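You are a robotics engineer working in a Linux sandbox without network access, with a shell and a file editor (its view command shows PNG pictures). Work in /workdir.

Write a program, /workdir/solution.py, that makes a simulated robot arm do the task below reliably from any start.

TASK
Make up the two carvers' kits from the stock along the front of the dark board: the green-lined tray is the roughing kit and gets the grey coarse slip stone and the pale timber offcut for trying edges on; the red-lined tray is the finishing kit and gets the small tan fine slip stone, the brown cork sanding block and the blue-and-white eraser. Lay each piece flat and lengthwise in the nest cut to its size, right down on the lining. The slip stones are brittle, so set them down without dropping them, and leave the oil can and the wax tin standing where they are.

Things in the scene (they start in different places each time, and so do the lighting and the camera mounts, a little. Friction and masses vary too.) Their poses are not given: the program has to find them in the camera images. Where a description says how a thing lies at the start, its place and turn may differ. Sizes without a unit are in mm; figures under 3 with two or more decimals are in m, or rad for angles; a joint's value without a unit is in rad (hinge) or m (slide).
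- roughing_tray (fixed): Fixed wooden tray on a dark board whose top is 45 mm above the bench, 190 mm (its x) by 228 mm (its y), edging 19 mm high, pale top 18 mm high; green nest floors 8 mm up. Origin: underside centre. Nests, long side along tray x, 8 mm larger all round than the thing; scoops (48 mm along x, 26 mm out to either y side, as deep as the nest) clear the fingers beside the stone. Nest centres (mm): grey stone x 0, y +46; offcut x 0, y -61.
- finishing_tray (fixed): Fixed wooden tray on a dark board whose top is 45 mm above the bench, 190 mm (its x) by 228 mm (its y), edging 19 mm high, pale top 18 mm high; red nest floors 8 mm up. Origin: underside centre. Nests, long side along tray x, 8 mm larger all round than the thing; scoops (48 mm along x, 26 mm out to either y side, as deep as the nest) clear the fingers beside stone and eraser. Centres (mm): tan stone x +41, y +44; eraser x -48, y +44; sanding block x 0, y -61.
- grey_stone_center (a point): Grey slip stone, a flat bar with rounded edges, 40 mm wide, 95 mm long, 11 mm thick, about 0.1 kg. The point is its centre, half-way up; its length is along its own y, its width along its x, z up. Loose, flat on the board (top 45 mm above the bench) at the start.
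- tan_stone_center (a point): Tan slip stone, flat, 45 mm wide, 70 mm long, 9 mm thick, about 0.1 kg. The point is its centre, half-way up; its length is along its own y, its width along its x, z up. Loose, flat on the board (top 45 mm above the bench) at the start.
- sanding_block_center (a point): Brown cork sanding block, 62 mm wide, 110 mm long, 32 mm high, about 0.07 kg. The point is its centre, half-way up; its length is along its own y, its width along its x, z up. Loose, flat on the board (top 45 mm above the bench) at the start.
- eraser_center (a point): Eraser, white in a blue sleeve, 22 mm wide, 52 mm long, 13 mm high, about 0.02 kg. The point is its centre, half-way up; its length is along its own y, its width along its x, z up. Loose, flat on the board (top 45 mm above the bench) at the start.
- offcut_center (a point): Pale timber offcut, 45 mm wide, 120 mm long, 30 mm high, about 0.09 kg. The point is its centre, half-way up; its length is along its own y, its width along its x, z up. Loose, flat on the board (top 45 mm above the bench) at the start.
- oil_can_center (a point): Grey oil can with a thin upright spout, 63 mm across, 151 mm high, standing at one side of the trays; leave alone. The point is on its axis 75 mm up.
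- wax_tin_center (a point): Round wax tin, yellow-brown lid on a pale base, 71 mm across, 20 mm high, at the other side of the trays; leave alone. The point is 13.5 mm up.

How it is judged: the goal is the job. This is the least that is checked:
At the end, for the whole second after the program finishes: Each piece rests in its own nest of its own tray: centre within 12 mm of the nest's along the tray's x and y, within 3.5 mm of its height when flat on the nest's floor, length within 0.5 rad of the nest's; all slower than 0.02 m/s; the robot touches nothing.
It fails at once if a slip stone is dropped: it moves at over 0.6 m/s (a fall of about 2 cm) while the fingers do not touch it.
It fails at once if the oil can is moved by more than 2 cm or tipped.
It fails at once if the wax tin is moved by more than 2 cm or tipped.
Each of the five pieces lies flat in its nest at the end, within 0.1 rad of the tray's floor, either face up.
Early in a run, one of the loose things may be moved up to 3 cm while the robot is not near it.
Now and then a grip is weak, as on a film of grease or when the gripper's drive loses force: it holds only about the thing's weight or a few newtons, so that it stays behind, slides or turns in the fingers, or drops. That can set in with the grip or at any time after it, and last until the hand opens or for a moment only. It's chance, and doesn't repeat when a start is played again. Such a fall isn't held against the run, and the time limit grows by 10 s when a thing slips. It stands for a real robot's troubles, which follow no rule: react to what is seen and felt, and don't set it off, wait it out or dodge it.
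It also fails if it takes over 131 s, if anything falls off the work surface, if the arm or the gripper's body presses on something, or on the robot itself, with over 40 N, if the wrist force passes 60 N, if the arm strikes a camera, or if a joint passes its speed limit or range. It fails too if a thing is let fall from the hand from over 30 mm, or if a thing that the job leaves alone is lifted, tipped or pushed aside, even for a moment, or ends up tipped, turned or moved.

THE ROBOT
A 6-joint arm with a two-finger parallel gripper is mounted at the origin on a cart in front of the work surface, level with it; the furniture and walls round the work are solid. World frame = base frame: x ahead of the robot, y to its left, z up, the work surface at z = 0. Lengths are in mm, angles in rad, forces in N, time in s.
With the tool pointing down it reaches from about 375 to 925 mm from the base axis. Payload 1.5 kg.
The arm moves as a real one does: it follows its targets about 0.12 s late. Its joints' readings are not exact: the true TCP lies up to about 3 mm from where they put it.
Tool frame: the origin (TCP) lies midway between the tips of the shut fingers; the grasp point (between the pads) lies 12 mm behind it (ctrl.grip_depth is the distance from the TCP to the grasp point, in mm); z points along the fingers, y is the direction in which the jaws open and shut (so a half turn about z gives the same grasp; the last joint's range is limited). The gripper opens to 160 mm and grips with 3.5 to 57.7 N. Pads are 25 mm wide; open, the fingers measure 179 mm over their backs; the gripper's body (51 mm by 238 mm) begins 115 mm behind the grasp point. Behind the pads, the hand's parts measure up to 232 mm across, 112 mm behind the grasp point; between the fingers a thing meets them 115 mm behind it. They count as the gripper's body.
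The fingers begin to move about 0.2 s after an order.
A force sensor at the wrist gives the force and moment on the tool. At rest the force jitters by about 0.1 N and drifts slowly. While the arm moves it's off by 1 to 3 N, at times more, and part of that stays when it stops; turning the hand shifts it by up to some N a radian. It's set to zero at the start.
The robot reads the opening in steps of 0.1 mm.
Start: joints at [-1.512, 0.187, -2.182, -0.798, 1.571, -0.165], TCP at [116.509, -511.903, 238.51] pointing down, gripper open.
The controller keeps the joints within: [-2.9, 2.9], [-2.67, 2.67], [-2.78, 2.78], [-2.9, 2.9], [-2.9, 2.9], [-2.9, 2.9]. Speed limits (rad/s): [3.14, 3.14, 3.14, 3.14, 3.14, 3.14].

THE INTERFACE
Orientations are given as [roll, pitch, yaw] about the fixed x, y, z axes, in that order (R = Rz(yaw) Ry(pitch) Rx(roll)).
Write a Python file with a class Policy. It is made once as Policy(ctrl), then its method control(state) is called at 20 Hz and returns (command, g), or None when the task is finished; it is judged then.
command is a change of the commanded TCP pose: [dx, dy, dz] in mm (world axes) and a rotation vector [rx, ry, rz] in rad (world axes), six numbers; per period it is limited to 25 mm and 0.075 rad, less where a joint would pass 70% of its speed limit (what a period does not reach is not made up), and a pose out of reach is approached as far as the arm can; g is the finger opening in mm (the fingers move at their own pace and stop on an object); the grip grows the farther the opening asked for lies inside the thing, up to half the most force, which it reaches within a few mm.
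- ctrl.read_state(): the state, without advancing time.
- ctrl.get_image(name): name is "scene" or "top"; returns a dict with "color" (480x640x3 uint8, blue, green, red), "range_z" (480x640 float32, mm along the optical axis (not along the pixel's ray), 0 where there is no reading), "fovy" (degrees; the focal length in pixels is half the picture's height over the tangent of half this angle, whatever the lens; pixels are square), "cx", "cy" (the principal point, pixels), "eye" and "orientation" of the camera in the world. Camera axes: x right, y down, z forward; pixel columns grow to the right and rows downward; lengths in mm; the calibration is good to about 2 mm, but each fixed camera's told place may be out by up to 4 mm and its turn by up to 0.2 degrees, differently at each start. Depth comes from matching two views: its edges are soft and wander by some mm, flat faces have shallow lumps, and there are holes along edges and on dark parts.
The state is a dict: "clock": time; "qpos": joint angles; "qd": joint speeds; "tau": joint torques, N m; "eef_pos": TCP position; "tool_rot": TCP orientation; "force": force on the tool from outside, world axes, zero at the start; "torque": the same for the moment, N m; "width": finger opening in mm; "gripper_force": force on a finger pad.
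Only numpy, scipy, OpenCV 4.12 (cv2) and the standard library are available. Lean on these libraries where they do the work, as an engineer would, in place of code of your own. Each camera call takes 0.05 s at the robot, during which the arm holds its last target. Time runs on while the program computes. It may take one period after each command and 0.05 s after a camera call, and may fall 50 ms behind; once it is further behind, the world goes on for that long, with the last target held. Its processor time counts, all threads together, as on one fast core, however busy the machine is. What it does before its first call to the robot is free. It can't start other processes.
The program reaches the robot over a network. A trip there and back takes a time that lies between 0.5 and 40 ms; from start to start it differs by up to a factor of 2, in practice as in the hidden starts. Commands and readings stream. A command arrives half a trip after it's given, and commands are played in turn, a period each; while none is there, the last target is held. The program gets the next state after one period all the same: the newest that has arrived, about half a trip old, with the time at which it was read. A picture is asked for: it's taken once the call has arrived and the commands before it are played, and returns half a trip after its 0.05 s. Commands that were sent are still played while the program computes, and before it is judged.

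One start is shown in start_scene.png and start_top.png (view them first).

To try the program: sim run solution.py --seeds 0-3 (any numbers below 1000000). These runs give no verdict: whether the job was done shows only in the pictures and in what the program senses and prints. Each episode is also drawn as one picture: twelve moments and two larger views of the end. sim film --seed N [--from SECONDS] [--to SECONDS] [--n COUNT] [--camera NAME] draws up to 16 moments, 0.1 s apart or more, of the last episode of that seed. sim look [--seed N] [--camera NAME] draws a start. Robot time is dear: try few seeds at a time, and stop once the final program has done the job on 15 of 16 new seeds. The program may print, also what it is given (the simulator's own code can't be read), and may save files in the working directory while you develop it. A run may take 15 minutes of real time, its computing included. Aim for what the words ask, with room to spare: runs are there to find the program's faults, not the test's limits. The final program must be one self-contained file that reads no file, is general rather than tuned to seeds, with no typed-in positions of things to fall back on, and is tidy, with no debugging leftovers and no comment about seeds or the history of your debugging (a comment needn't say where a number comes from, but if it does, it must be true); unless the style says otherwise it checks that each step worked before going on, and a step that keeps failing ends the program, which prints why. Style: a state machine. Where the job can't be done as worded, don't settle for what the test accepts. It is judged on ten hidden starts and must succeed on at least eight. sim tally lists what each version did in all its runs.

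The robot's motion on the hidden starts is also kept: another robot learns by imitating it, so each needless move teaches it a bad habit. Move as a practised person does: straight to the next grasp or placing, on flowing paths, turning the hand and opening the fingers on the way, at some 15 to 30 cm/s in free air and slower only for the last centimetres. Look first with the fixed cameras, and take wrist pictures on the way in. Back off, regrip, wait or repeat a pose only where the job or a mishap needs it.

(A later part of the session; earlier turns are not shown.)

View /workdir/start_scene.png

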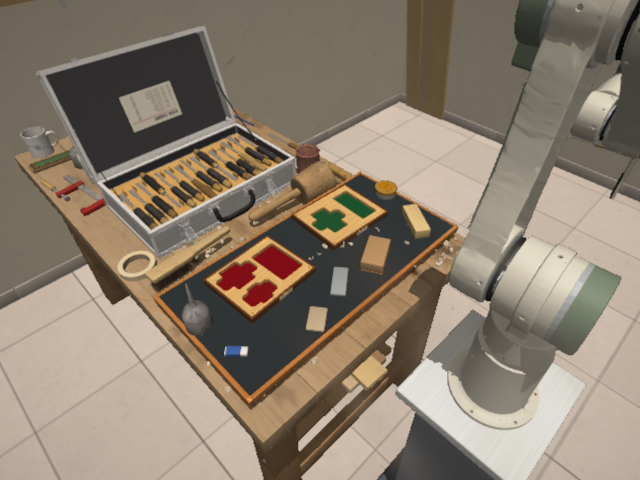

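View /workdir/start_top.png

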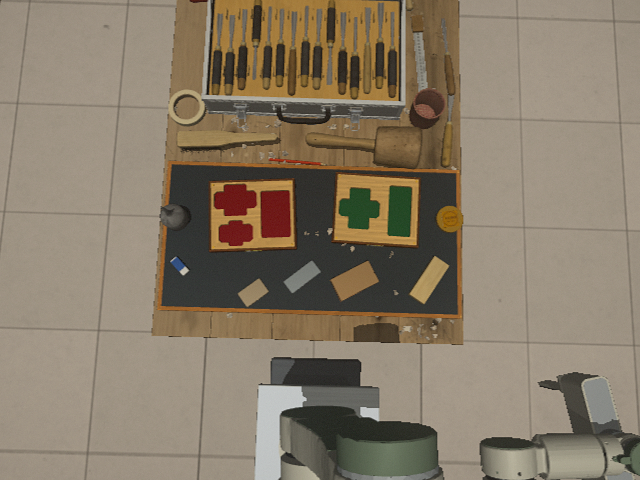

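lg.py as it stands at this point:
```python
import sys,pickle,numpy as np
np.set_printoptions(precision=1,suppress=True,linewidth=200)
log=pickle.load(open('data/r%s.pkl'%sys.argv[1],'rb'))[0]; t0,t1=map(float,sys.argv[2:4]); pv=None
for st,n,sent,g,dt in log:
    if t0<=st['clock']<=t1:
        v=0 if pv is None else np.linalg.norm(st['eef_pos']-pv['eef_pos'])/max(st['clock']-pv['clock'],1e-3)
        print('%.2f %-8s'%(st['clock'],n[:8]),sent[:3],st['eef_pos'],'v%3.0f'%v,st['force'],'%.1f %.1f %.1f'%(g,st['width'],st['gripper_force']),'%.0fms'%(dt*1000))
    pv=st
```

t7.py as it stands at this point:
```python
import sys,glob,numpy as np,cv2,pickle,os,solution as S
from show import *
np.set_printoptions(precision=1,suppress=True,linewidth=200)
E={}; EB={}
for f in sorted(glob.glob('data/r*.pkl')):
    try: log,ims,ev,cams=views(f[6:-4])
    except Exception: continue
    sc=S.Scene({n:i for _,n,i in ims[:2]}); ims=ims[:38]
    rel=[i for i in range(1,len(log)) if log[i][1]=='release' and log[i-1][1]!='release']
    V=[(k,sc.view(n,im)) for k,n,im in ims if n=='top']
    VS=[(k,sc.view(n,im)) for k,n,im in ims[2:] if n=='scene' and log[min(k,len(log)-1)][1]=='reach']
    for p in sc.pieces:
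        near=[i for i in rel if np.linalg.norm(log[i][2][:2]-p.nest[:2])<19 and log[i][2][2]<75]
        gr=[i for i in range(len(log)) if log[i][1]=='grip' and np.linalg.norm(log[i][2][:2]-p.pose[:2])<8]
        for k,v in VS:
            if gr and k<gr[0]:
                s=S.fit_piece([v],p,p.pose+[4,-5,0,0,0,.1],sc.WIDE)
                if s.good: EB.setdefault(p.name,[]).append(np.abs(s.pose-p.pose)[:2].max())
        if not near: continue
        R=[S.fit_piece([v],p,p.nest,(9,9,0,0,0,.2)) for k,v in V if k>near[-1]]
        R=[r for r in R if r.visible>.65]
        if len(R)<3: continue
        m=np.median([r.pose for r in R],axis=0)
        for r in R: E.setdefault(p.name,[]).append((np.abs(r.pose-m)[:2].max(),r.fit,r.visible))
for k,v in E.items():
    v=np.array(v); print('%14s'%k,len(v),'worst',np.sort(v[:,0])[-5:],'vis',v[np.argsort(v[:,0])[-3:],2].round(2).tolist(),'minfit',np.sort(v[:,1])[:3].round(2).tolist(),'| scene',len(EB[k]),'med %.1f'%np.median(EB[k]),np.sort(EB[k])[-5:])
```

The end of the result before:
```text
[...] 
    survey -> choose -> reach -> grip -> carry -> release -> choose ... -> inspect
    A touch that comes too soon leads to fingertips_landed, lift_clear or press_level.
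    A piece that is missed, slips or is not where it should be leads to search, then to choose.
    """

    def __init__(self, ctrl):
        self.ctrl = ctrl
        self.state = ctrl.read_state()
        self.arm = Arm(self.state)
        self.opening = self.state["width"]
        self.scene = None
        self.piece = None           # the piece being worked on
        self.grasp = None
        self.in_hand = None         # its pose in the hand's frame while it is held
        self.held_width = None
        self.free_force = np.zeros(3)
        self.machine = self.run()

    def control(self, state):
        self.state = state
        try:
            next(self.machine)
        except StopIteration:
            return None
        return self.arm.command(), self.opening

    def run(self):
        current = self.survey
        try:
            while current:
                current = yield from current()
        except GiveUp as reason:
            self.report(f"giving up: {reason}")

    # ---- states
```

```bash
cd /workdir && python lg.py 31869 8.2 12.4
```

View /workdir/pics/part_0_200.png

```text
8.22 reach    [ 410.1 -118.1   83.1] [ 419.7 -116.5   99.8] v 87 [-1.  -0.3  0.7] 88.0 88.0 0.0 0ms
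8.28 reach    [ 410.  -118.1   78.3] [ 417.1 -117.9   97.5] v 74 [-1.6 -0.5  1.4] 88.0 88.0 0.0 0ms
8.32 reach    [ 410.  -118.1   74.1] [ 415.5 -118.7   93.7] v 84 [-0.5  0.1  0.5] 88.0 88.0 0.0 0ms
8.38 reach    [ 410.  -118.1   70.9] [ 414.6 -119.1   89. ] v 98 [ 0.  -0.1  0.3] 88.0 88.0 0.0 0ms
8.43 reach    [ 410.  -118.1   68.6] [ 414.  -119.2   83.8] v104 [-0.1  0.6 -0. ] 88.0 88.0 0.0 0ms
8.47 reach    [ 410.  -118.1   67.2] [ 413.6 -119.1   78.9] v 98 [ 0.2  0.7 -0.5] 88.0 88.0 0.0 0ms
8.53 reach    [ 410.  -118.1   65.9] [ 413.3 -118.9   74.8] v 82 [ 0.2  0.4 -0.5] 88.0 88.0 0.0 0ms
8.57 reach    [ 410.  -118.1   64.6] [ 413.1 -118.8   71.9] v 60 [ 0.1  0.2 -0.5] 88.0 88.0 0.0 0ms
8.62 reach    [ 410.  -118.1   63.6] [ 412.8 -118.7   69.8] v 42 [ 0.2  0.1 -0.1] 88.0 88.0 0.0 0ms
8.68 reach    [ 410.  -118.1   62.9] [ 412.5 -118.6   68.2] v 33 [ 0.2 -0.1 -0.3] 88.0 88.0 0.0 1ms
8.72 reach    [ 410.  -118.1   62.6] [ 412.2 -118.5   66.8] v 28 [ 0.3  0.1 -0.2] 88.0 88.0 0.0 0ms
8.78 reach    [ 410.  -118.1   62.5] [ 411.8 -118.5   65.5] v 27 [-0.2  0.1 -0.1] 88.0 88.0 0.0 0ms
8.82 reach    [ 410.  -118.1   62.5] [ 411.4 -118.4   64.4] v 24 [ 0.3  0.2 -0.3] 88.0 88.0 0.0 0ms
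8.88 grip     [ 410.  -118.1   62.5] [ 411.  -118.3   63.6] v 17 [0.1 0.1 0. ] 56.0 88.0 0.0 0ms
8.93 grip     [ 410.  -118.1   62.5] [ 410.8 -118.3   63.2] v  8 [ 0.1  0.  -0. ] 56.0 88.0 0.0 0ms
8.97 grip     [ 410.  -118.1   62.5] [ 410.7 -118.3   63.1] v  2 [0.3 0.1 0.1] 56.0 88.0 0.0 94ms
9.08 grip     [ 410.  -118.1   62.5] [ 410.6 -118.3   63.1] v  1 [ 0.1 -0.1  0.2] 56.0 88.0 0.0 0ms
9.13 grip     [ 410.  -118.1   62.5] [ 410.5 -118.3   63. ] v  2 [-0.  -0.1  0.1] 56.0 83.6 0.0 0ms
9.18 grip     [ 410.  -118.1   62.5] [ 410.4 -118.2   62.9] v  3 [ 0.3 -0.2 -0. ] 56.0 75.5 0.0 0ms
9.23 grip     [ 410.  -118.1   62.5] [ 410.3 -118.2   62.8] v  3 [ 0.4 -0.2  0.1] 56.0 66.0 0.0 0ms
9.28 grip     [ 410.  -118.1   62.5] [ 410.3 -118.2   62.8] v  1 [ 0.3 -0.   1. ] 56.0 62.4 28.8 0ms
9.33 carry    [ 410.  -118.1   62.8] [ 410.3 -118.2   62.8] v  0 [-0.   0.1  1.6] 60.4 62.4 28.8 4ms
9.38 carry    [ 410.1 -118.1   64.4] [ 410.3 -118.2   62.8] v  0 [-0.2 -0.1  2. ] 60.4 62.4 28.8 0ms
9.43 carry    [ 410.5 -118.2   68.3] [ 410.3 -118.2   62.8] v  0 [0.2 0.1 1.7] 60.4 62.4 28.8 0ms
9.48 carry    [ 411.5 -118.3   74.5] [ 410.2 -118.2   62.8] v  2 [ 0.8 -0.2 -0. ] 60.4 62.4 12.2 0ms
9.53 carry    [ 413.4 -118.5   82.1] [ 409.1 -117.8   63.1] v 23 [ 0.5 -0.6 -1.3] 60.4 62.5 4.4 0ms
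9.58 carry    [ 416.3 -118.9   90. ] [ 407.7 -117.    65. ] v 50 [-0.5  0.1 -3. ] 60.4 62.4 28.8 0ms
9.63 carry    [ 420.2 -119.4   96.5] [ 407.5 -116.8   69.5] v 90 [-0.8  0.8 -3. ] 60.4 62.4 28.8 0ms
9.68 carry    [ 425.2 -120.   100.9] [ 409.  -117.5   76.4] v142 [-0.6 -0.2 -2.3] 60.4 62.4 28.8 0ms
9.73 carry    [ 431.1 -120.8  102.9] [ 412.3 -118.1   84.6] v176 [-1.3 -1.1 -0.9] 60.4 62.4 28.8 0ms
9.78 carry    [ 437.6 -121.6  103.3] [ 416.9 -119.1   92.5] v185 [-1.6 -0.7  0.9] 60.4 62.4 12.9 0ms
9.83 carry    [ 444.4 -122.5  103.3] [ 422.4 -120.2   98.9] v171 [-0.6 -0.1  0.7] 60.4 62.5 8.0 0ms
9.88 carry    [ 451.4 -123.4  103.3] [ 428.5 -121.2  102.7] v144 [-0.8  0.   0.6] 60.4 62.3 28.4 0ms
9.93 carry    [ 458.3 -124.3  103.3] [ 434.5 -121.9  104.1] v124 [-0.9  0.2 -0.4] 60.4 62.3 28.8 0ms
9.98 carry    [ 465.2 -125.2  103.3] [ 440.5 -122.6  104. ] v121 [ 0.  -0.4 -2.1] 60.4 62.3 28.8 0ms
10.03 carry    [ 472.1 -126.   103.3] [ 446.9 -123.3  103.7] v129 [ 0.  -0.4 -1.2] 60.4 62.3 28.8 0ms
10.08 carry    [ 479.1 -126.9  103.3] [ 453.6 -124.1  103.4] v135 [-0.3  0.4 -0.5] 60.4 62.3 28.8 0ms
10.13 carry    [ 486.  -127.8  103.3] [ 460.2 -124.9  103.1] v134 [-0.4 -0.1 -0.8] 60.4 62.3 28.8 0ms
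10.18 carry    [ 492.9 -128.7  103.3] [ 467.  -125.7  102.8] v137 [-0.2  0.4 -1.6] 60.4 62.3 28.8 0ms
10.23 carry    [ 499.8 -129.6  103.3] [ 473.8 -126.6  102.7] v137 [ 0.4 -0.2 -1.4] 60.4 62.3 28.8 0ms
10.28 carry    [ 506.8 -130.5  103.3] [ 480.6 -127.4  102.5] v138 [-0.7 -0.6 -1.3] 60.4 62.3 28.8 0ms
10.33 carry    [ 513.7 -131.4  103.3] [ 487.5 -128.3  102.4] v138 [ 0.1 -0.2 -1.1] 60.4 62.3 28.8 0ms
10.38 carry    [ 520.6 -132.2  103.3] [ 494.3 -129.2  102.3] v138 [ 0.4  0.5 -0.5] 60.4 62.3 28.8 0ms
10.43 carry    [ 527.5 -133.1  103.3] [ 501.1 -130.   102.2] v138 [-0.4 -0.7 -1.4] 60.4 62.3 28.8 0ms
10.48 carry    [ 534.5 -134.   103.3] [ 507.9 -130.9  102.1] v138 [ 0.  -0.9 -1. ] 60.4 62.3 28.8 0ms
10.53 carry    [ 541.4 -134.9  103.3] [ 514.8 -131.8  102. ] v138 [-0.2  0.3 -1. ] 60.4 62.3 28.8 0ms
10.58 carry    [ 548.3 -135.8  103.3] [ 521.6 -132.7  101.8] v138 [-0.5  0.4 -0.9] 60.4 62.3 28.8 0ms
10.63 carry    [ 554.9 -136.6  103.3] [ 528.4 -133.5  101.7] v138 [-0.5 -0.2 -0.4] 60.4 62.3 28.8 0ms
10.68 carry    [ 560.8 -137.4  103.1] [ 535.3 -134.4  101.6] v138 [ 0.4  0.1 -1. ] 60.4 62.3 28.8 0ms
10.73 carry    [ 566.  -138.1  101.9] [ 542.1 -135.3  101.5] v137 [ 0.4  0.3 -1.6] 60.4 62.3 28.8 0ms
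10.78 carry    [ 570.2 -138.6   99.4] [ 548.7 -136.2  101.4] v134 [ 0.4 -0.5 -1.6] 60.4 62.3 28.8 0ms
10.83 carry    [ 573.2 -139.    95.8] [ 555.1 -137.   101.3] v129 [ 0.  -0.2 -1.3] 60.4 62.3 28.8 1ms
10.88 carry    [ 575.3 -139.2   91.4] [ 561.  -137.9  100.7] v119 [ 0.2  0.1 -0.9] 60.4 62.3 28.8 0ms
10.93 carry    [ 576.4 -139.4   87. ] [ 566.  -138.6   99.2] v105 [-0.  -0.3 -0.3] 60.4 62.3 28.8 0ms
10.98 carry    [ 576.9 -139.4   83.3] [ 569.4 -139.1   96. ] v 93 [ 1.1 -0.4 -0.2] 60.4 62.3 28.8 0ms
11.03 carry    [ 577.  -139.5   80.6] [ 571.2 -139.1   91.5] v 97 [ 0.4 -0.  -0.9] 60.4 62.3 28.9 0ms
11.08 carry    [ 577.  -139.5   78.9] [ 572.1 -139.1   86.7] v 99 [ 0.3  0.1 -1. ] 60.4 62.3 28.9 0ms
11.13 carry    [ 577.  -139.5   77.6] [ 572.5 -139.    82.3] v 89 [ 0.3  0.3 -1.1] 60.4 62.3 28.9 0ms
11.18 carry    [ 577.  -139.5   76.3] [ 572.8 -139.    78.9] v 67 [-0.4 -0.1 -1.2] 60.4 62.3 28.8 0ms
11.23 carry    [ 577.  -139.5   75.1] [ 573.4 -139.    77. ] v 40 [-0.3 -0.2 -1.6] 60.4 62.3 28.8 0ms
11.28 carry    [ 577.  -139.5   74.1] [ 574.4 -139.2   76.2] v 25 [-0.   0.1 -1.1] 60.4 62.3 28.8 0ms
11.33 carry    [ 577.  -139.5   73.1] [ 575.4 -139.4   75.8] v 22 [-0.  -0.1 -0.8] 60.4 62.3 28.9 0ms
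11.38 carry    [ 577.  -139.5   72.5] [ 576.1 -139.5   75.4] v 18 [-0.9  0.2  0.4] 60.4 62.3 28.9 0ms
11.43 press_le [ 577.  -139.5   75.1] [ 577.  -139.7   75. ] v 18 [-1.   0.   2.4] 60.4 62.3 28.9 0ms
11.48 press_le [ 577.  -139.5   74.5] [ 577.7 -139.9   74.7] v 17 [-1.1 -0.1  4.1] 60.4 62.3 28.9 0ms
11.53 press_le [ 577.  -139.5   73.7] [ 577.9 -139.9   74.5] v  6 [-1.4  0.   4.8] 60.4 62.3 28.9 0ms
11.58 press_le [ 577.  -139.5   73. ] [ 578.1 -139.9   74.9] v  9 [ 0.5 -0.3  1.7] 60.4 62.3 28.9 0ms
11.63 press_le [ 577.  -139.5   72.2] [ 577.8 -139.7   74.9] v  5 [ 0.  -0.3  2. ] 60.4 62.3 28.8 0ms
11.68 press_le [ 577.  -139.5   71.5] [ 577.8 -139.8   74.8] v  3 [-1.2 -0.2  3.5] 60.4 62.3 28.9 0ms
11.73 press_le [ 577.  -139.5   71. ] [ 577.9 -139.8   74.6] v  5 [-1.7 -0.2  6. ] 60.4 62.3 28.9 0ms
11.78 press_le [ 577.  -139.5   71. ] [ 578.4 -139.9   74.2] v 11 [-1.7 -0.2  7.5] 60.4 62.3 28.9 0ms
11.83 release  [ 577.  -139.5   74. ] [ 578.6 -140.1   73.8] v 11 [-5.  -0.2 14.2] 72.4 62.3 28.9 0ms
11.88 release  [ 577.  -139.5   74. ] [ 579.2 -140.1   73.8] v 11 [-2.9  0.  12.2] 72.4 62.3 28.9 0ms
11.93 release  [ 577.  -139.5   74. ] [ 579.3 -140.1   73.8] v  2 [ 0.5 -0.6  6.3] 72.4 62.3 28.9 0ms
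11.98 release  [ 577.  -139.5   74. ] [ 578.7 -139.9   74. ] v 12 [ 1.5 -0.3  3.4] 72.4 62.3 28.9 0ms
12.03 release  [ 577.  -139.5   74. ] [ 578.1 -139.7   74.3] v 14 [ 0.4 -0.   2.4] 72.4 62.3 28.9 0ms
12.08 reach    [ 577.  -139.5   74.3] [ 577.2 -139.6   73.8] v 20 [ 0.3 -0.2  0.1] 72.4 65.5 0.0 10ms
12.13 reach    [ 577.  -139.5   76.1] [ 576.3 -139.3   73. ] v 26 [-0.4 -0.1 -0.8] 72.4 69.9 0.0 0ms
12.18 reach    [ 577.  -139.5   80.2] [ 576.4 -139.3   73.2] v  5 [ 0.  -0.1 -0.3] 72.4 71.5 0.0 0ms
12.23 reach    [ 577.  -139.4   86.4] [ 576.6 -139.3   73.6] v  9 [ 0.6 -0.1 -0.1] 72.4 72.1 0.0 0ms
12.28 reach    [ 576.9 -139.2   93.4] [ 575.7 -139.1   74.2] v 23 [-0.1 -0.4 -1.4] 72.4 72.3 0.0 0ms
12.33 reach    [ 576.4 -138.2   99.8] [ 574.8 -138.7   76.8] v 54 [-0.  -0.2 -1.9] 72.4 72.3 0.0 0ms
12.38 reach    [ 575.3 -136.   104.1] [ 574.6 -138.6   82. ] v105 [-0.3 -0.  -1.9] 72.4 72.3 0.0 1ms
```

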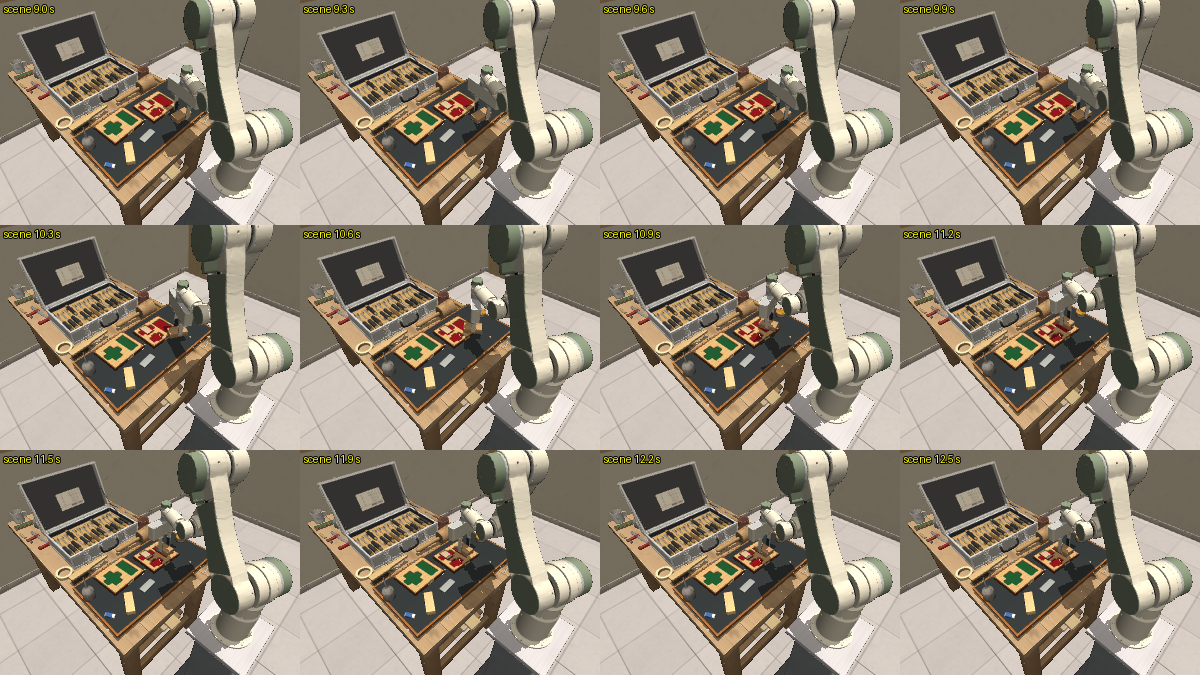

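```bash
cd /workdir && cat > dips.py <<'E'
import glob,pickle,os,numpy as np
for f in sorted(glob.glob('data/r*.pkl'),key=os.path.getmtime):
    try: log=pickle.load(open(f,'rb'))[0]
    except Exception as e: continue
    out=[];i=0
    while i<len(log):
        if log[i][1]=='carry':
            j=i
            while j<len(log) and log[j][1]=='carry': j+=1
            F=np.array([l[0]['gripper_force'] for l in log[i:j]]); t=np.array([l[0]['clock'] for l in log[i:j]]); t-=t[0]
            d=[(round(a,2),round(b)) for a,b in zip(t,F) if b<25]
            out.append('w%.0f%s'%(log[i][0]['width'],' '+str(d[:5])+'n%d'%len(d) if d else ''))
            i=j
        else: i+=1
    print(f,' | '.join(out).replace('np.float64',''))
E
python dips.py
```

```text
data/r32516.pkl w45 [((1.8), 0), ((1.85), 0), ((1.9), 0), ((1.95), 0), ((2.0), 0)]n5 | w21 [((1.55), 0), ((1.6), 0), ((1.65), 0), ((1.7), 0), ((1.75), 0)]n5 | w21 | w62 | w45 | w62 | w45 | w39 [((0.15), 11), ((0.2), 10)]n2
data/r29895.pkl w40 [((0.75), 0), ((0.8), 0), ((0.85), 0), ((0.9), 0), ((0.95), 0)]n5 | w45 | w45 [((1.4), 0), ((1.45), 0), ((1.5), 0), ((1.55), 0), ((1.6), 0)]n5 | w21 | w62 | w46 | w42 | w69 | w45
data/r30762.pkl w40 | w45 [((0.45), 23), ((0.5), 21), ((0.55), 20), ((0.6), 20), ((0.65), 20)]n45 | w62 | w21 | w119 | w120 | w45
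data/r29787.pkl w40 [((1.25), 0), ((1.3), 0), ((1.35), 0), ((1.4), 0), ((1.45), 0)]n5 | w40 | w21 | w45 [((1.15), 0), ((1.2), 0), ((1.25), 0), ((1.3), 0), ((1.35), 0)]n5 | w45 | w62 | w45
data/r29529.pkl w45 [((0.45), 21), ((0.5), 19), ((0.55), 19), ((0.6), 19), ((0.65), 19)]n10 | w45 | w21 [((1.6), 7), ((1.65), 3), ((1.7), 3), ((1.75), 3), ((1.8), 3)]n11 | w40 [((0.7), 0), ((0.75), 0), ((0.8), 0), ((0.85), 0), ((0.9), 0)]n5 | w20 | w40 | w62 [((0.1), 22), ((0.15), 6), ((0.2), 5)]n3 | w45
data/r32521.pkl w21 [((1.05), 0), ((1.1), 0), ((1.15), 0), ((1.2), 0), ((1.25), 0)]n5 | w21 [((0.0), 24), ((0.05), 24), ((0.1), 24), ((0.15), 25), ((0.2), 24)]n5 | w40 [((1.05), 0), ((1.1), 0), ((1.15), 0), ((1.2), 0), ((1.25), 0)]n5 | w40 | w45 [((0.7), 0), ((0.75), 0), ((0.8), 0), ((0.85), 0), ((0.9), 0)]n5 | w45 | w62 | w45
data/r31142.pkl w21 [((0.95), 0), ((1.0), 0), ((1.05), 0), ((1.1), 0), ((1.15), 0)]n5 | w45 [((0.95), 0), ((1.0), 0), ((1.05), 0), ((1.1), 0), ((1.15), 0)]n5 | w45 | w21 | w40 [((1.05), 0), ((1.1), 0), ((1.15), 0), ((1.2), 0), ((1.25), 0)]n5 | w40 | w62 | w45
data/r30460.pkl w45 | w62 [((0.5), 24), ((0.55), 24), ((0.6), 24), ((0.65), 24), ((0.7), 24)]n40 | w45 [((0.95), 0), ((1.0), 0), ((1.05), 0), ((1.1), 0), ((1.15), 0)]n5 | w45 | w21 [((0.7), 0), ((0.75), 0), ((0.8), 0), ((0.85), 0), ((0.9), 0)]n5 | w21 | w39 | w94 | w39
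data/r32274.pkl w40 [((1.2), 0), ((1.25), 0), ((1.3), 0), ((1.35), 0), ((1.4), 0)]n5 | w40 [((1.2), 17), ((1.25), 10), ((1.3), 9), ((1.35), 9), ((1.4), 9)]n9 | w62 [((0.85), 0), ((0.9), 0), ((0.95), 0), ((1.0), 0), ((1.05), 0)]n5 | w62 [((0.15), 14), ((0.2), 10)]n2 | w21 | w45 | w45 | w45
data/r30096.pkl w62 [((0.75), 0), ((0.8), 0), ((0.85), 0), ((0.9), 0), ((0.95), 0)]n5 | w45 [((1.1), 0), ((1.15), 0), ((1.2), 0), ((1.25), 0), ((1.3), 0)]n5 | w45 [((0.5), 24), ((0.55), 24), ((0.6), 24), ((0.65), 24), ((0.7), 24)]n19 | w62 | w21 | w40 [((0.5), 22), ((0.55), 22), ((0.6), 22), ((0.65), 22), ((0.7), 22)]n19 | w45 | w38
data/r31869.pkl w45 | w62 [((0.15), 12), ((0.2), 4), ((0.45), 13), ((0.5), 8)]n4 | w40 | w45 | w21
```

```bash
cd /workdir && cat > dips2.py <<'E'
import glob,pickle,os,numpy as np
np.set_printoptions(linewidth=220,precision=1,suppress=True)
for f in sorted(glob.glob('data/r*.pkl'),key=os.path.getmtime):
    log=pickle.load(open(f,'rb'))[0]
    for i in range(1,len(log)):
        if log[i][1]=='carry' and log[i-1][1]!='carry':
            L=log[i-4:i+16]
            F=np.array([l[0]['gripper_force'] for l in L])
            if (F[4:16]<27.5).any():
                print(f,'%.2f'%log[i][0]['clock']); print('  ord',np.array([l[3] for l in L])); print('  wid',np.array([l[0]['width'] for l in L])); print('  F  ',F); print('  z  ',np.array([l[0]['eef_pos'][2] for l in L]))
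E
python dips2.py
```

```text
data/r32516.pkl 38.83
  ord [34.  34.  34.  34.  37.3 37.3 37.3 37.3 37.3 37.3 37.3 37.3 37.3 37.3 37.3 37.3 37.3 37.3 37.3 37.3]
  wid [61.6 53.4 44.  39.3 39.3 39.3 39.3 39.7 39.8 39.2 39.1 39.1 39.1 39.1 39.1 39.1 39.1 39.1 39.1 39.1]
  F   [ 0.   0.   0.3 28.9 28.8 28.9 28.8 11.5  9.6 28.9 28.8 28.8 28.8 28.8 28.8 28.8 28.8 28.8 28.8 28.8]
  z   [ 51.7  51.6  51.6  51.6  51.6  51.6  51.6  51.6  51.8  53.5  57.6  64.4  73.1  83.1  93.1 102.1 109.  113.6 116.  116.4]
data/r29895.pkl 36.61
  ord [34.  34.  34.  34.  39.8 39.8 39.8 39.8 39.8 39.8 39.8 39.8 39.8 39.8 39.8 39.8 39.8 39.8 39.8 39.8]
  wid [61.6 53.4 44.  41.8 41.8 41.8 41.8 41.8 41.8 41.8 41.8 41.8 41.8 41.8 41.8 41.8 41.8 41.8 41.8 41.8]
  F   [ 0.   0.   0.4 27.  27.  27.  27.  27.  27.  27.  27.  27.  27.  27.  27.  27.  27.  27.  27.  27. ]
  z   [ 62.4  62.4  62.2  62.2  62.2  62.1  62.1  62.1  62.6  65.   69.8  76.4  84.1  91.5  97.7 101.9 103.8 104.1 104.  103.7]
data/r30762.pkl 9.88
  ord [39.  39.  39.  39.  42.6 42.6 42.6 42.6 42.6 42.6 42.6 42.6 42.6 42.6 42.6 42.6 42.6 42.6 42.6 42.6]
  wid [66.6 58.4 49.  44.6 44.6 44.6 44.6 44.6 44.6 44.6 44.6 44.6 44.6 44.7 44.7 44.7 44.7 44.7 44.7 44.7]
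  F   [ 0.   0.   0.1 28.9 28.8 28.8 28.8 28.8 28.8 28.8 28.8 28.8 28.8 22.9 20.6 20.4 20.3 20.3 20.3 20.3]
  z   [46.5 46.4 46.2 46.2 46.2 46.2 46.2 46.2 46.5 48.6 53.5 60.5 68.4 76.2 82.5 86.2 87.5 87.4 87.1 87. ]
data/r29529.pkl 3.39
  ord [39.  39.  39.  39.  42.9 42.9 42.9 42.9 42.9 42.9 42.9 42.9 42.9 42.9 42.9 42.9 42.9 42.9 42.9 42.9]
  wid [67.7 59.9 50.6 44.9 44.9 44.9 44.9 44.9 44.9 44.9 44.9 44.9 44.9 44.9 44.9 44.9 44.9 44.9 47.3 49. ]
  F   [ 0.   0.   0.  28.8 28.8 28.8 28.8 28.8 28.8 28.8 28.8 28.8 28.8 20.6 18.8 18.6 18.5 18.5  0.   0. ]
  z   [ 61.5  61.4  61.4  61.3  61.3  61.3  61.3  61.3  61.6  63.5  68.2  75.   83.2  91.1  97.4 101.2 102.5 102.6 102.5 102.3]
data/r29529.pkl 32.69
  ord [56.  56.  56.  56.  60.4 60.4 60.4 60.4 60.4 60.4 60.4 60.4 60.4 60.4 60.4 60.4 60.4 60.4 60.4 60.4]
  wid [83.6 75.5 66.  62.4 62.4 62.4 62.4 62.5 62.5 62.4 62.4 62.4 62.4 62.4 62.4 62.4 62.4 62.4 62.4 62.4]
  F   [ 0.   0.   0.  28.8 28.9 28.8 21.6  5.9  4.9 28.8 28.8 28.8 28.8 28.8 28.8 28.8 28.8 28.8 28.8 28.8]
  z   [ 63.3  63.2  63.1  63.1  63.1  63.1  63.1  63.1  63.4  65.4  69.9  76.7  84.9  92.8  99.1 103.  104.4 104.3 104.  103.7]
data/r32521.pkl 11.02
  ord [16.  16.  16.  16.  18.8 18.8 18.8 18.8 18.8 32.  32.  32.  32.  32.  32.  32.  32.  32.  32.  32. ]
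  wid [29.  25.8 21.4 20.9 20.8 20.8 20.8 20.5 19.7 19.1 19.  19.  18.9 18.9 22.1 28.2 30.7 31.5 31.9 32. ]
  F   [ 0.5  4.6 23.7 23.8 23.7 23.7 23.7 24.6 23.9  8.6  8.2  0.3  0.   0.   0.   0.   0.   0.   0.   0. ]
  z   [60.5 60.2 60.3 60.4 60.4 60.4 60.4 60.5 60.8 61.6 65.2 72.5 79.8 81.1 80.6 79.9 79.3 78.9 79.4 81.6]
data/r30460.pkl 8.92
  ord [56.  56.  56.  56.  60.4 60.4 60.4 60.4 60.4 60.4 60.4 60.4 60.4 60.4 60.4 60.4 60.4 60.4 60.4 60.4]
  wid [82.4 73.9 64.4 62.4 62.4 62.4 62.4 62.4 62.4 62.4 62.4 62.4 62.4 62.4 62.4 62.4 62.4 62.4 62.4 62.4]
  F   [ 0.   0.   0.  28.8 28.8 28.8 28.8 28.8 28.8 28.8 28.8 28.8 28.8 27.2 24.2 23.9 23.8 23.8 23.8 23.8]
  z   [ 63.6  63.5  63.4  63.4  63.4  63.4  63.4  63.4  63.6  65.5  70.1  77.   85.1  93.1  99.4 103.3 104.6 104.4 104.2 103.9]
data/r32274.pkl 19.43
  ord [56.  56.  56.  56.  60.4 60.4 60.4 60.4 60.4 60.4 60.4 60.4 60.4 60.4 60.4 60.4 60.4 60.4 60.4 60.4]
  wid [83.6 75.5 66.  62.4 62.4 62.4 62.4 62.4 62.5 62.4 62.4 62.4 62.4 62.4 62.4 62.4 62.4 62.4 62.4 62.4]
  F   [ 0.   0.   0.  28.8 28.8 28.8 28.8 14.2  9.9 28.8 28.8 28.8 28.8 28.8 28.8 28.8 28.8 28.8 28.8 28.8]
  z   [ 77.   77.   76.9  76.8  76.8  76.8  76.8  76.8  77.1  79.2  84.2  90.8  97.8 103.6 107.1 108.  107.5 106.8 106.4 106.3]
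data/r30096.pkl 14.20
  ord [39.  39.  39.  39.  42.6 42.6 42.6 42.6 42.6 42.6 42.6 42.6 42.6 42.6 42.6 42.6 42.6 42.6 42.6 42.6]
  wid [65.4 57.  47.3 44.6 44.6 44.6 44.6 44.6 44.6 44.6 44.6 44.6 44.6 44.6 44.6 44.6 44.6 44.6 44.6 44.6]
  F   [ 0.   0.   0.  28.8 28.8 28.8 28.8 28.8 28.8 28.8 28.8 28.8 28.8 26.  23.9 23.6 23.6 23.6 23.6 23.6]
  z   [65.2 65.2 65.1 65.1 65.1 65.1 65.1 65.1 65.4 67.7 72.8 79.4 84.9 88.  88.9 88.7 87.2 84.2 79.8 74.2]
data/r30096.pkl 27.82
  ord [34.  34.  34.  34.  37.8 37.8 37.8 37.8 37.8 37.8 37.8 37.8 37.8 37.8 37.8 37.8 37.8 37.8 37.8 37.8]
  wid [60.5 52.  42.4 39.8 39.8 39.8 39.8 39.8 39.8 39.8 39.8 39.8 39.8 39.8 39.8 39.8 39.8 39.8 39.8 39.8]
  F   [ 0.   0.   0.  28.8 28.8 28.8 28.8 28.8 28.8 28.8 28.8 28.8 28.8 26.6 22.5 22.1 22.  22.  22.  22. ]
  z   [46.8 46.7 46.6 46.6 46.6 46.6 46.6 46.6 47.  49.  53.7 60.6 68.5 76.4 82.6 86.4 87.9 88.1 87.8 87.4]
data/r31869.pkl 9.33
  ord [56.  56.  56.  56.  60.4 60.4 60.4 60.4 60.4 60.4 60.4 60.4 60.4 60.4 60.4 60.4 60.4 60.4 60.4 60.4]
  wid [83.6 75.5 66.  62.4 62.4 62.4 62.4 62.4 62.5 62.4 62.4 62.4 62.4 62.4 62.5 62.3 62.3 62.3 62.3 62.3]
  F   [ 0.   0.   0.  28.8 28.8 28.8 28.8 12.2  4.4 28.8 28.8 28.8 28.8 12.9  8.  28.4 28.8 28.8 28.8 28.8]
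  z   [ 63.   62.9  62.8  62.8  62.8  62.8  62.8  62.8  63.1  65.   69.5  76.4  84.6  92.5  98.9 102.7 104.1 104.  103.7 103.4]
```

```bash
cd /workdir && sim run solution.py --seeds 204-207; cat > mont.py <<'E'
import sys,glob,cv2,numpy as np,os
ims=[]
for s in sys.argv[1:]:
    fs=sorted(glob.glob('pics/film_*_%s.png'%s),key=os.path.getmtime)
    im=cv2.imread(fs[0]); c=im[675+130:675+330,130:470]
    c=cv2.resize(c,None,fx=2,fy=2,interpolation=cv2.INTER_CUBIC); cv2.putText(c,s,(5,25),0,0.9,(0,0,255),2); ims.append(c)
cv2.imwrite('m.png',np.vstack([np.hstack(ims[i:i+2]) for i in range(0,len(ims),2)]))
E
python mont.py 200 201 202 203 204 205 206 207
```

```text
seed 204: ran (30.82 s, 0.38 s of it while the program computed)
  peaks (forces smoothed over 0.04 s; joint_speed as a share of its limit): {'wrist_N': 18.56, 'joint_speed': 0.35}
  printed:
    7.9 s: the grey stone has been moved
    29.4 s: both kits are made up
seed 205: ran (30.13 s, 0.35 s of it while the program computed)
  peaks (forces smoothed over 0.04 s; joint_speed as a share of its limit): {'wrist_N': 17.07, 'joint_speed': 0.46}
  printed:
    2.2 s: the sanding block has been moved
    28.7 s: both kits are made up
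seed 206: ran (31.27 s, 0.29 s of it while the program computed)
  peaks (forces smoothed over 0.04 s; joint_speed as a share of its limit): {'wrist_N': 18.87, 'joint_speed': 0.52}
  printed:
    1.9 s: the offcut has been moved
    29.9 s: both kits are made up
seed 207: ran (31.39 s, 0.37 s of it while the program computed)
  peaks (forces smoothed over 0.04 s; joint_speed as a share of its limit): {'wrist_N': 20.13, 'joint_speed': 0.43}
  printed:
    5.2 s: the offcut touched 7 mm early
    30.0 s: both kits are made up
seed 204 drawn, picture: /workdir/pics/film_63_204.png
seed 205 drawn, picture: /workdir/pics/film_63_205.png
seed 206 drawn, picture: /workdir/pics/film_63_206.png
seed 207 drawn, picture: /workdir/pics/film_63_207.png
4 run
```

View /workdir/m.png

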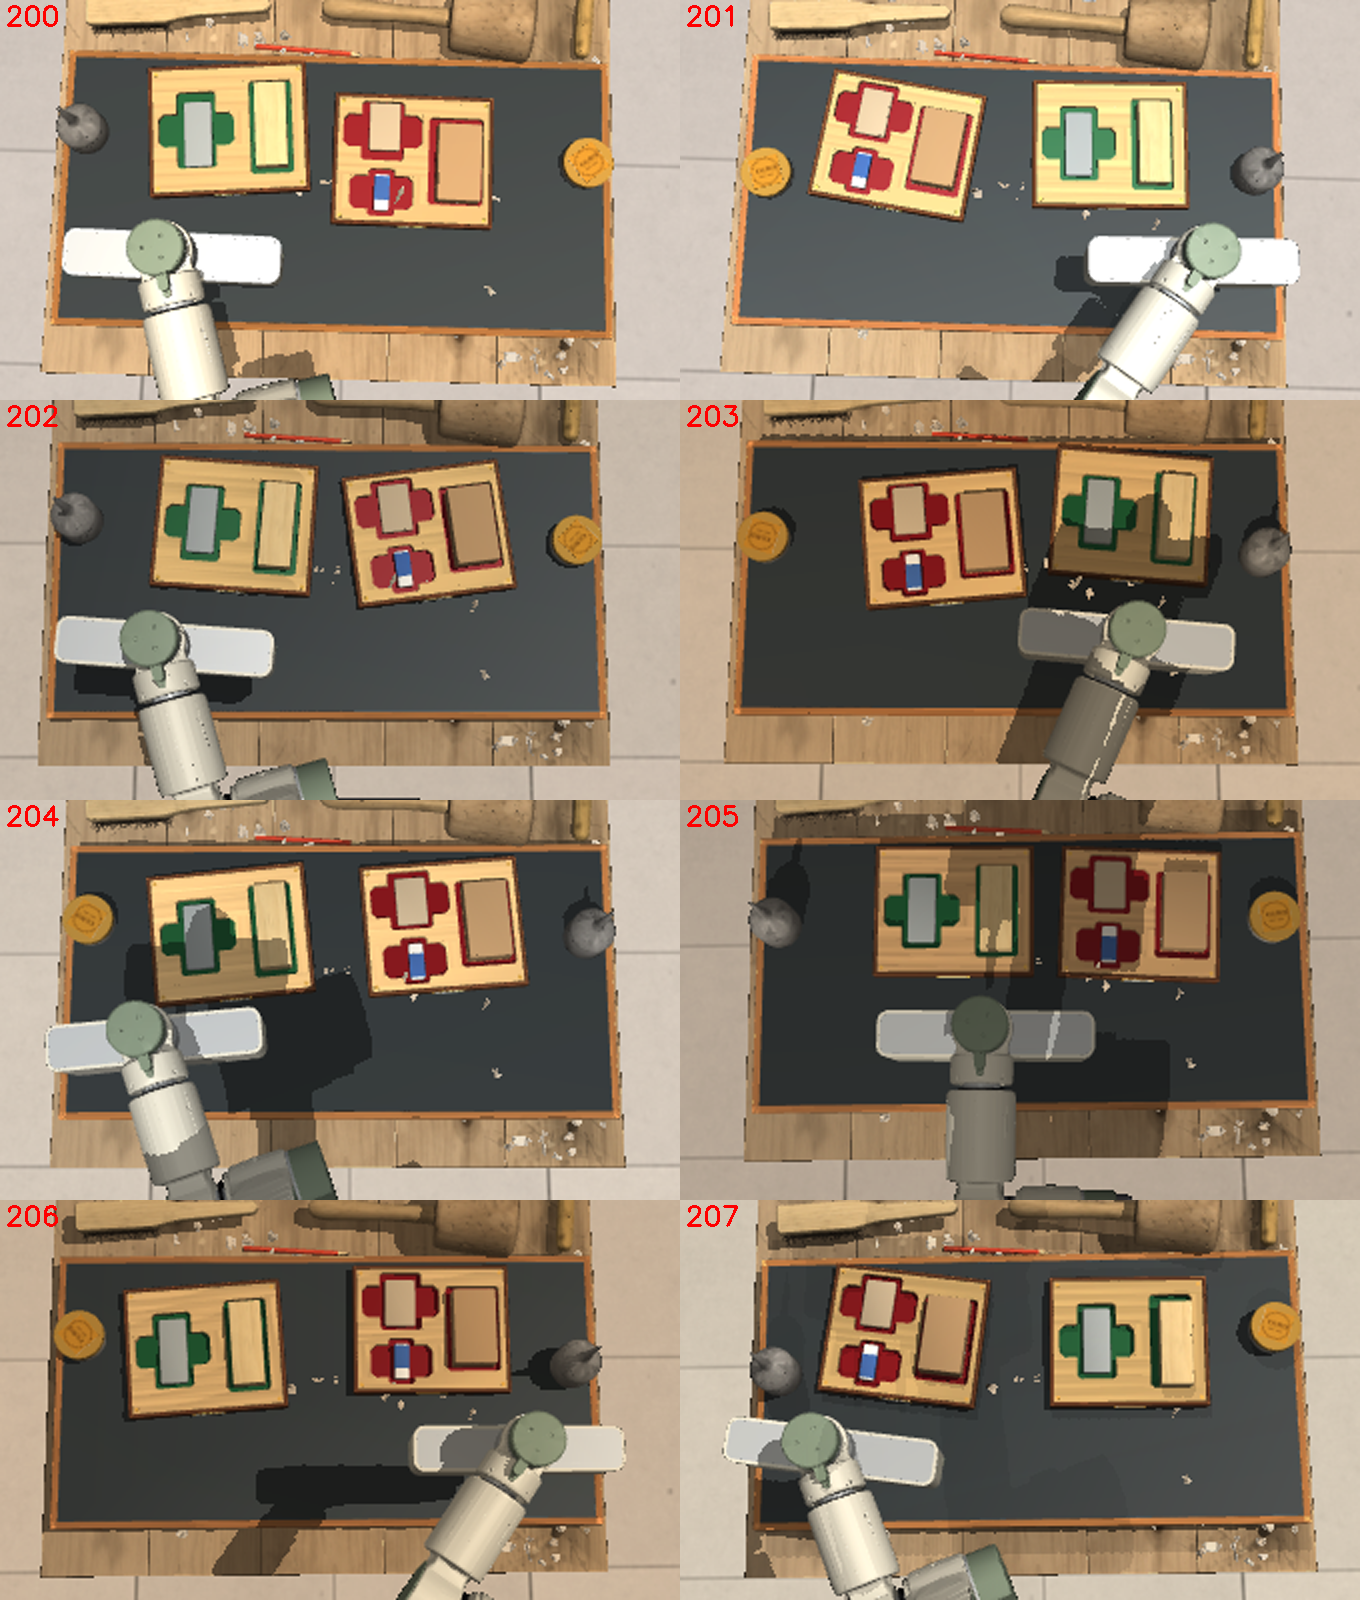

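```bash
cd /workdir && sim film --seed 207 --from 4.6 --to 6.6 --n 6 --camera scene; sim film --seed 207 --from 30 --to 30.1 --n 1 --camera top; ls -t pics | head -3; python -c "
import cv2,numpy as np
im=cv2.imread('pics/film_63_207.png')
a=cv2.resize(im[675+150:675+250,300:420],None,fx=6,fy=6,interpolation=cv2.INTER_CUBIC)
b=cv2.resize(im[675+170:675+270,860:980],None,fx=6,fy=6,interpolation=cv2.INTER_CUBIC)
cv2.imwrite('m.png',np.hstack([a,b]))"
```

View /workdir/m.png

```text
picture: /workdir/pics/part_1_207.png
picture: /workdir/pics/part_2_207.png
part_2_207.png
part_1_207.png
film_63_207.png
```

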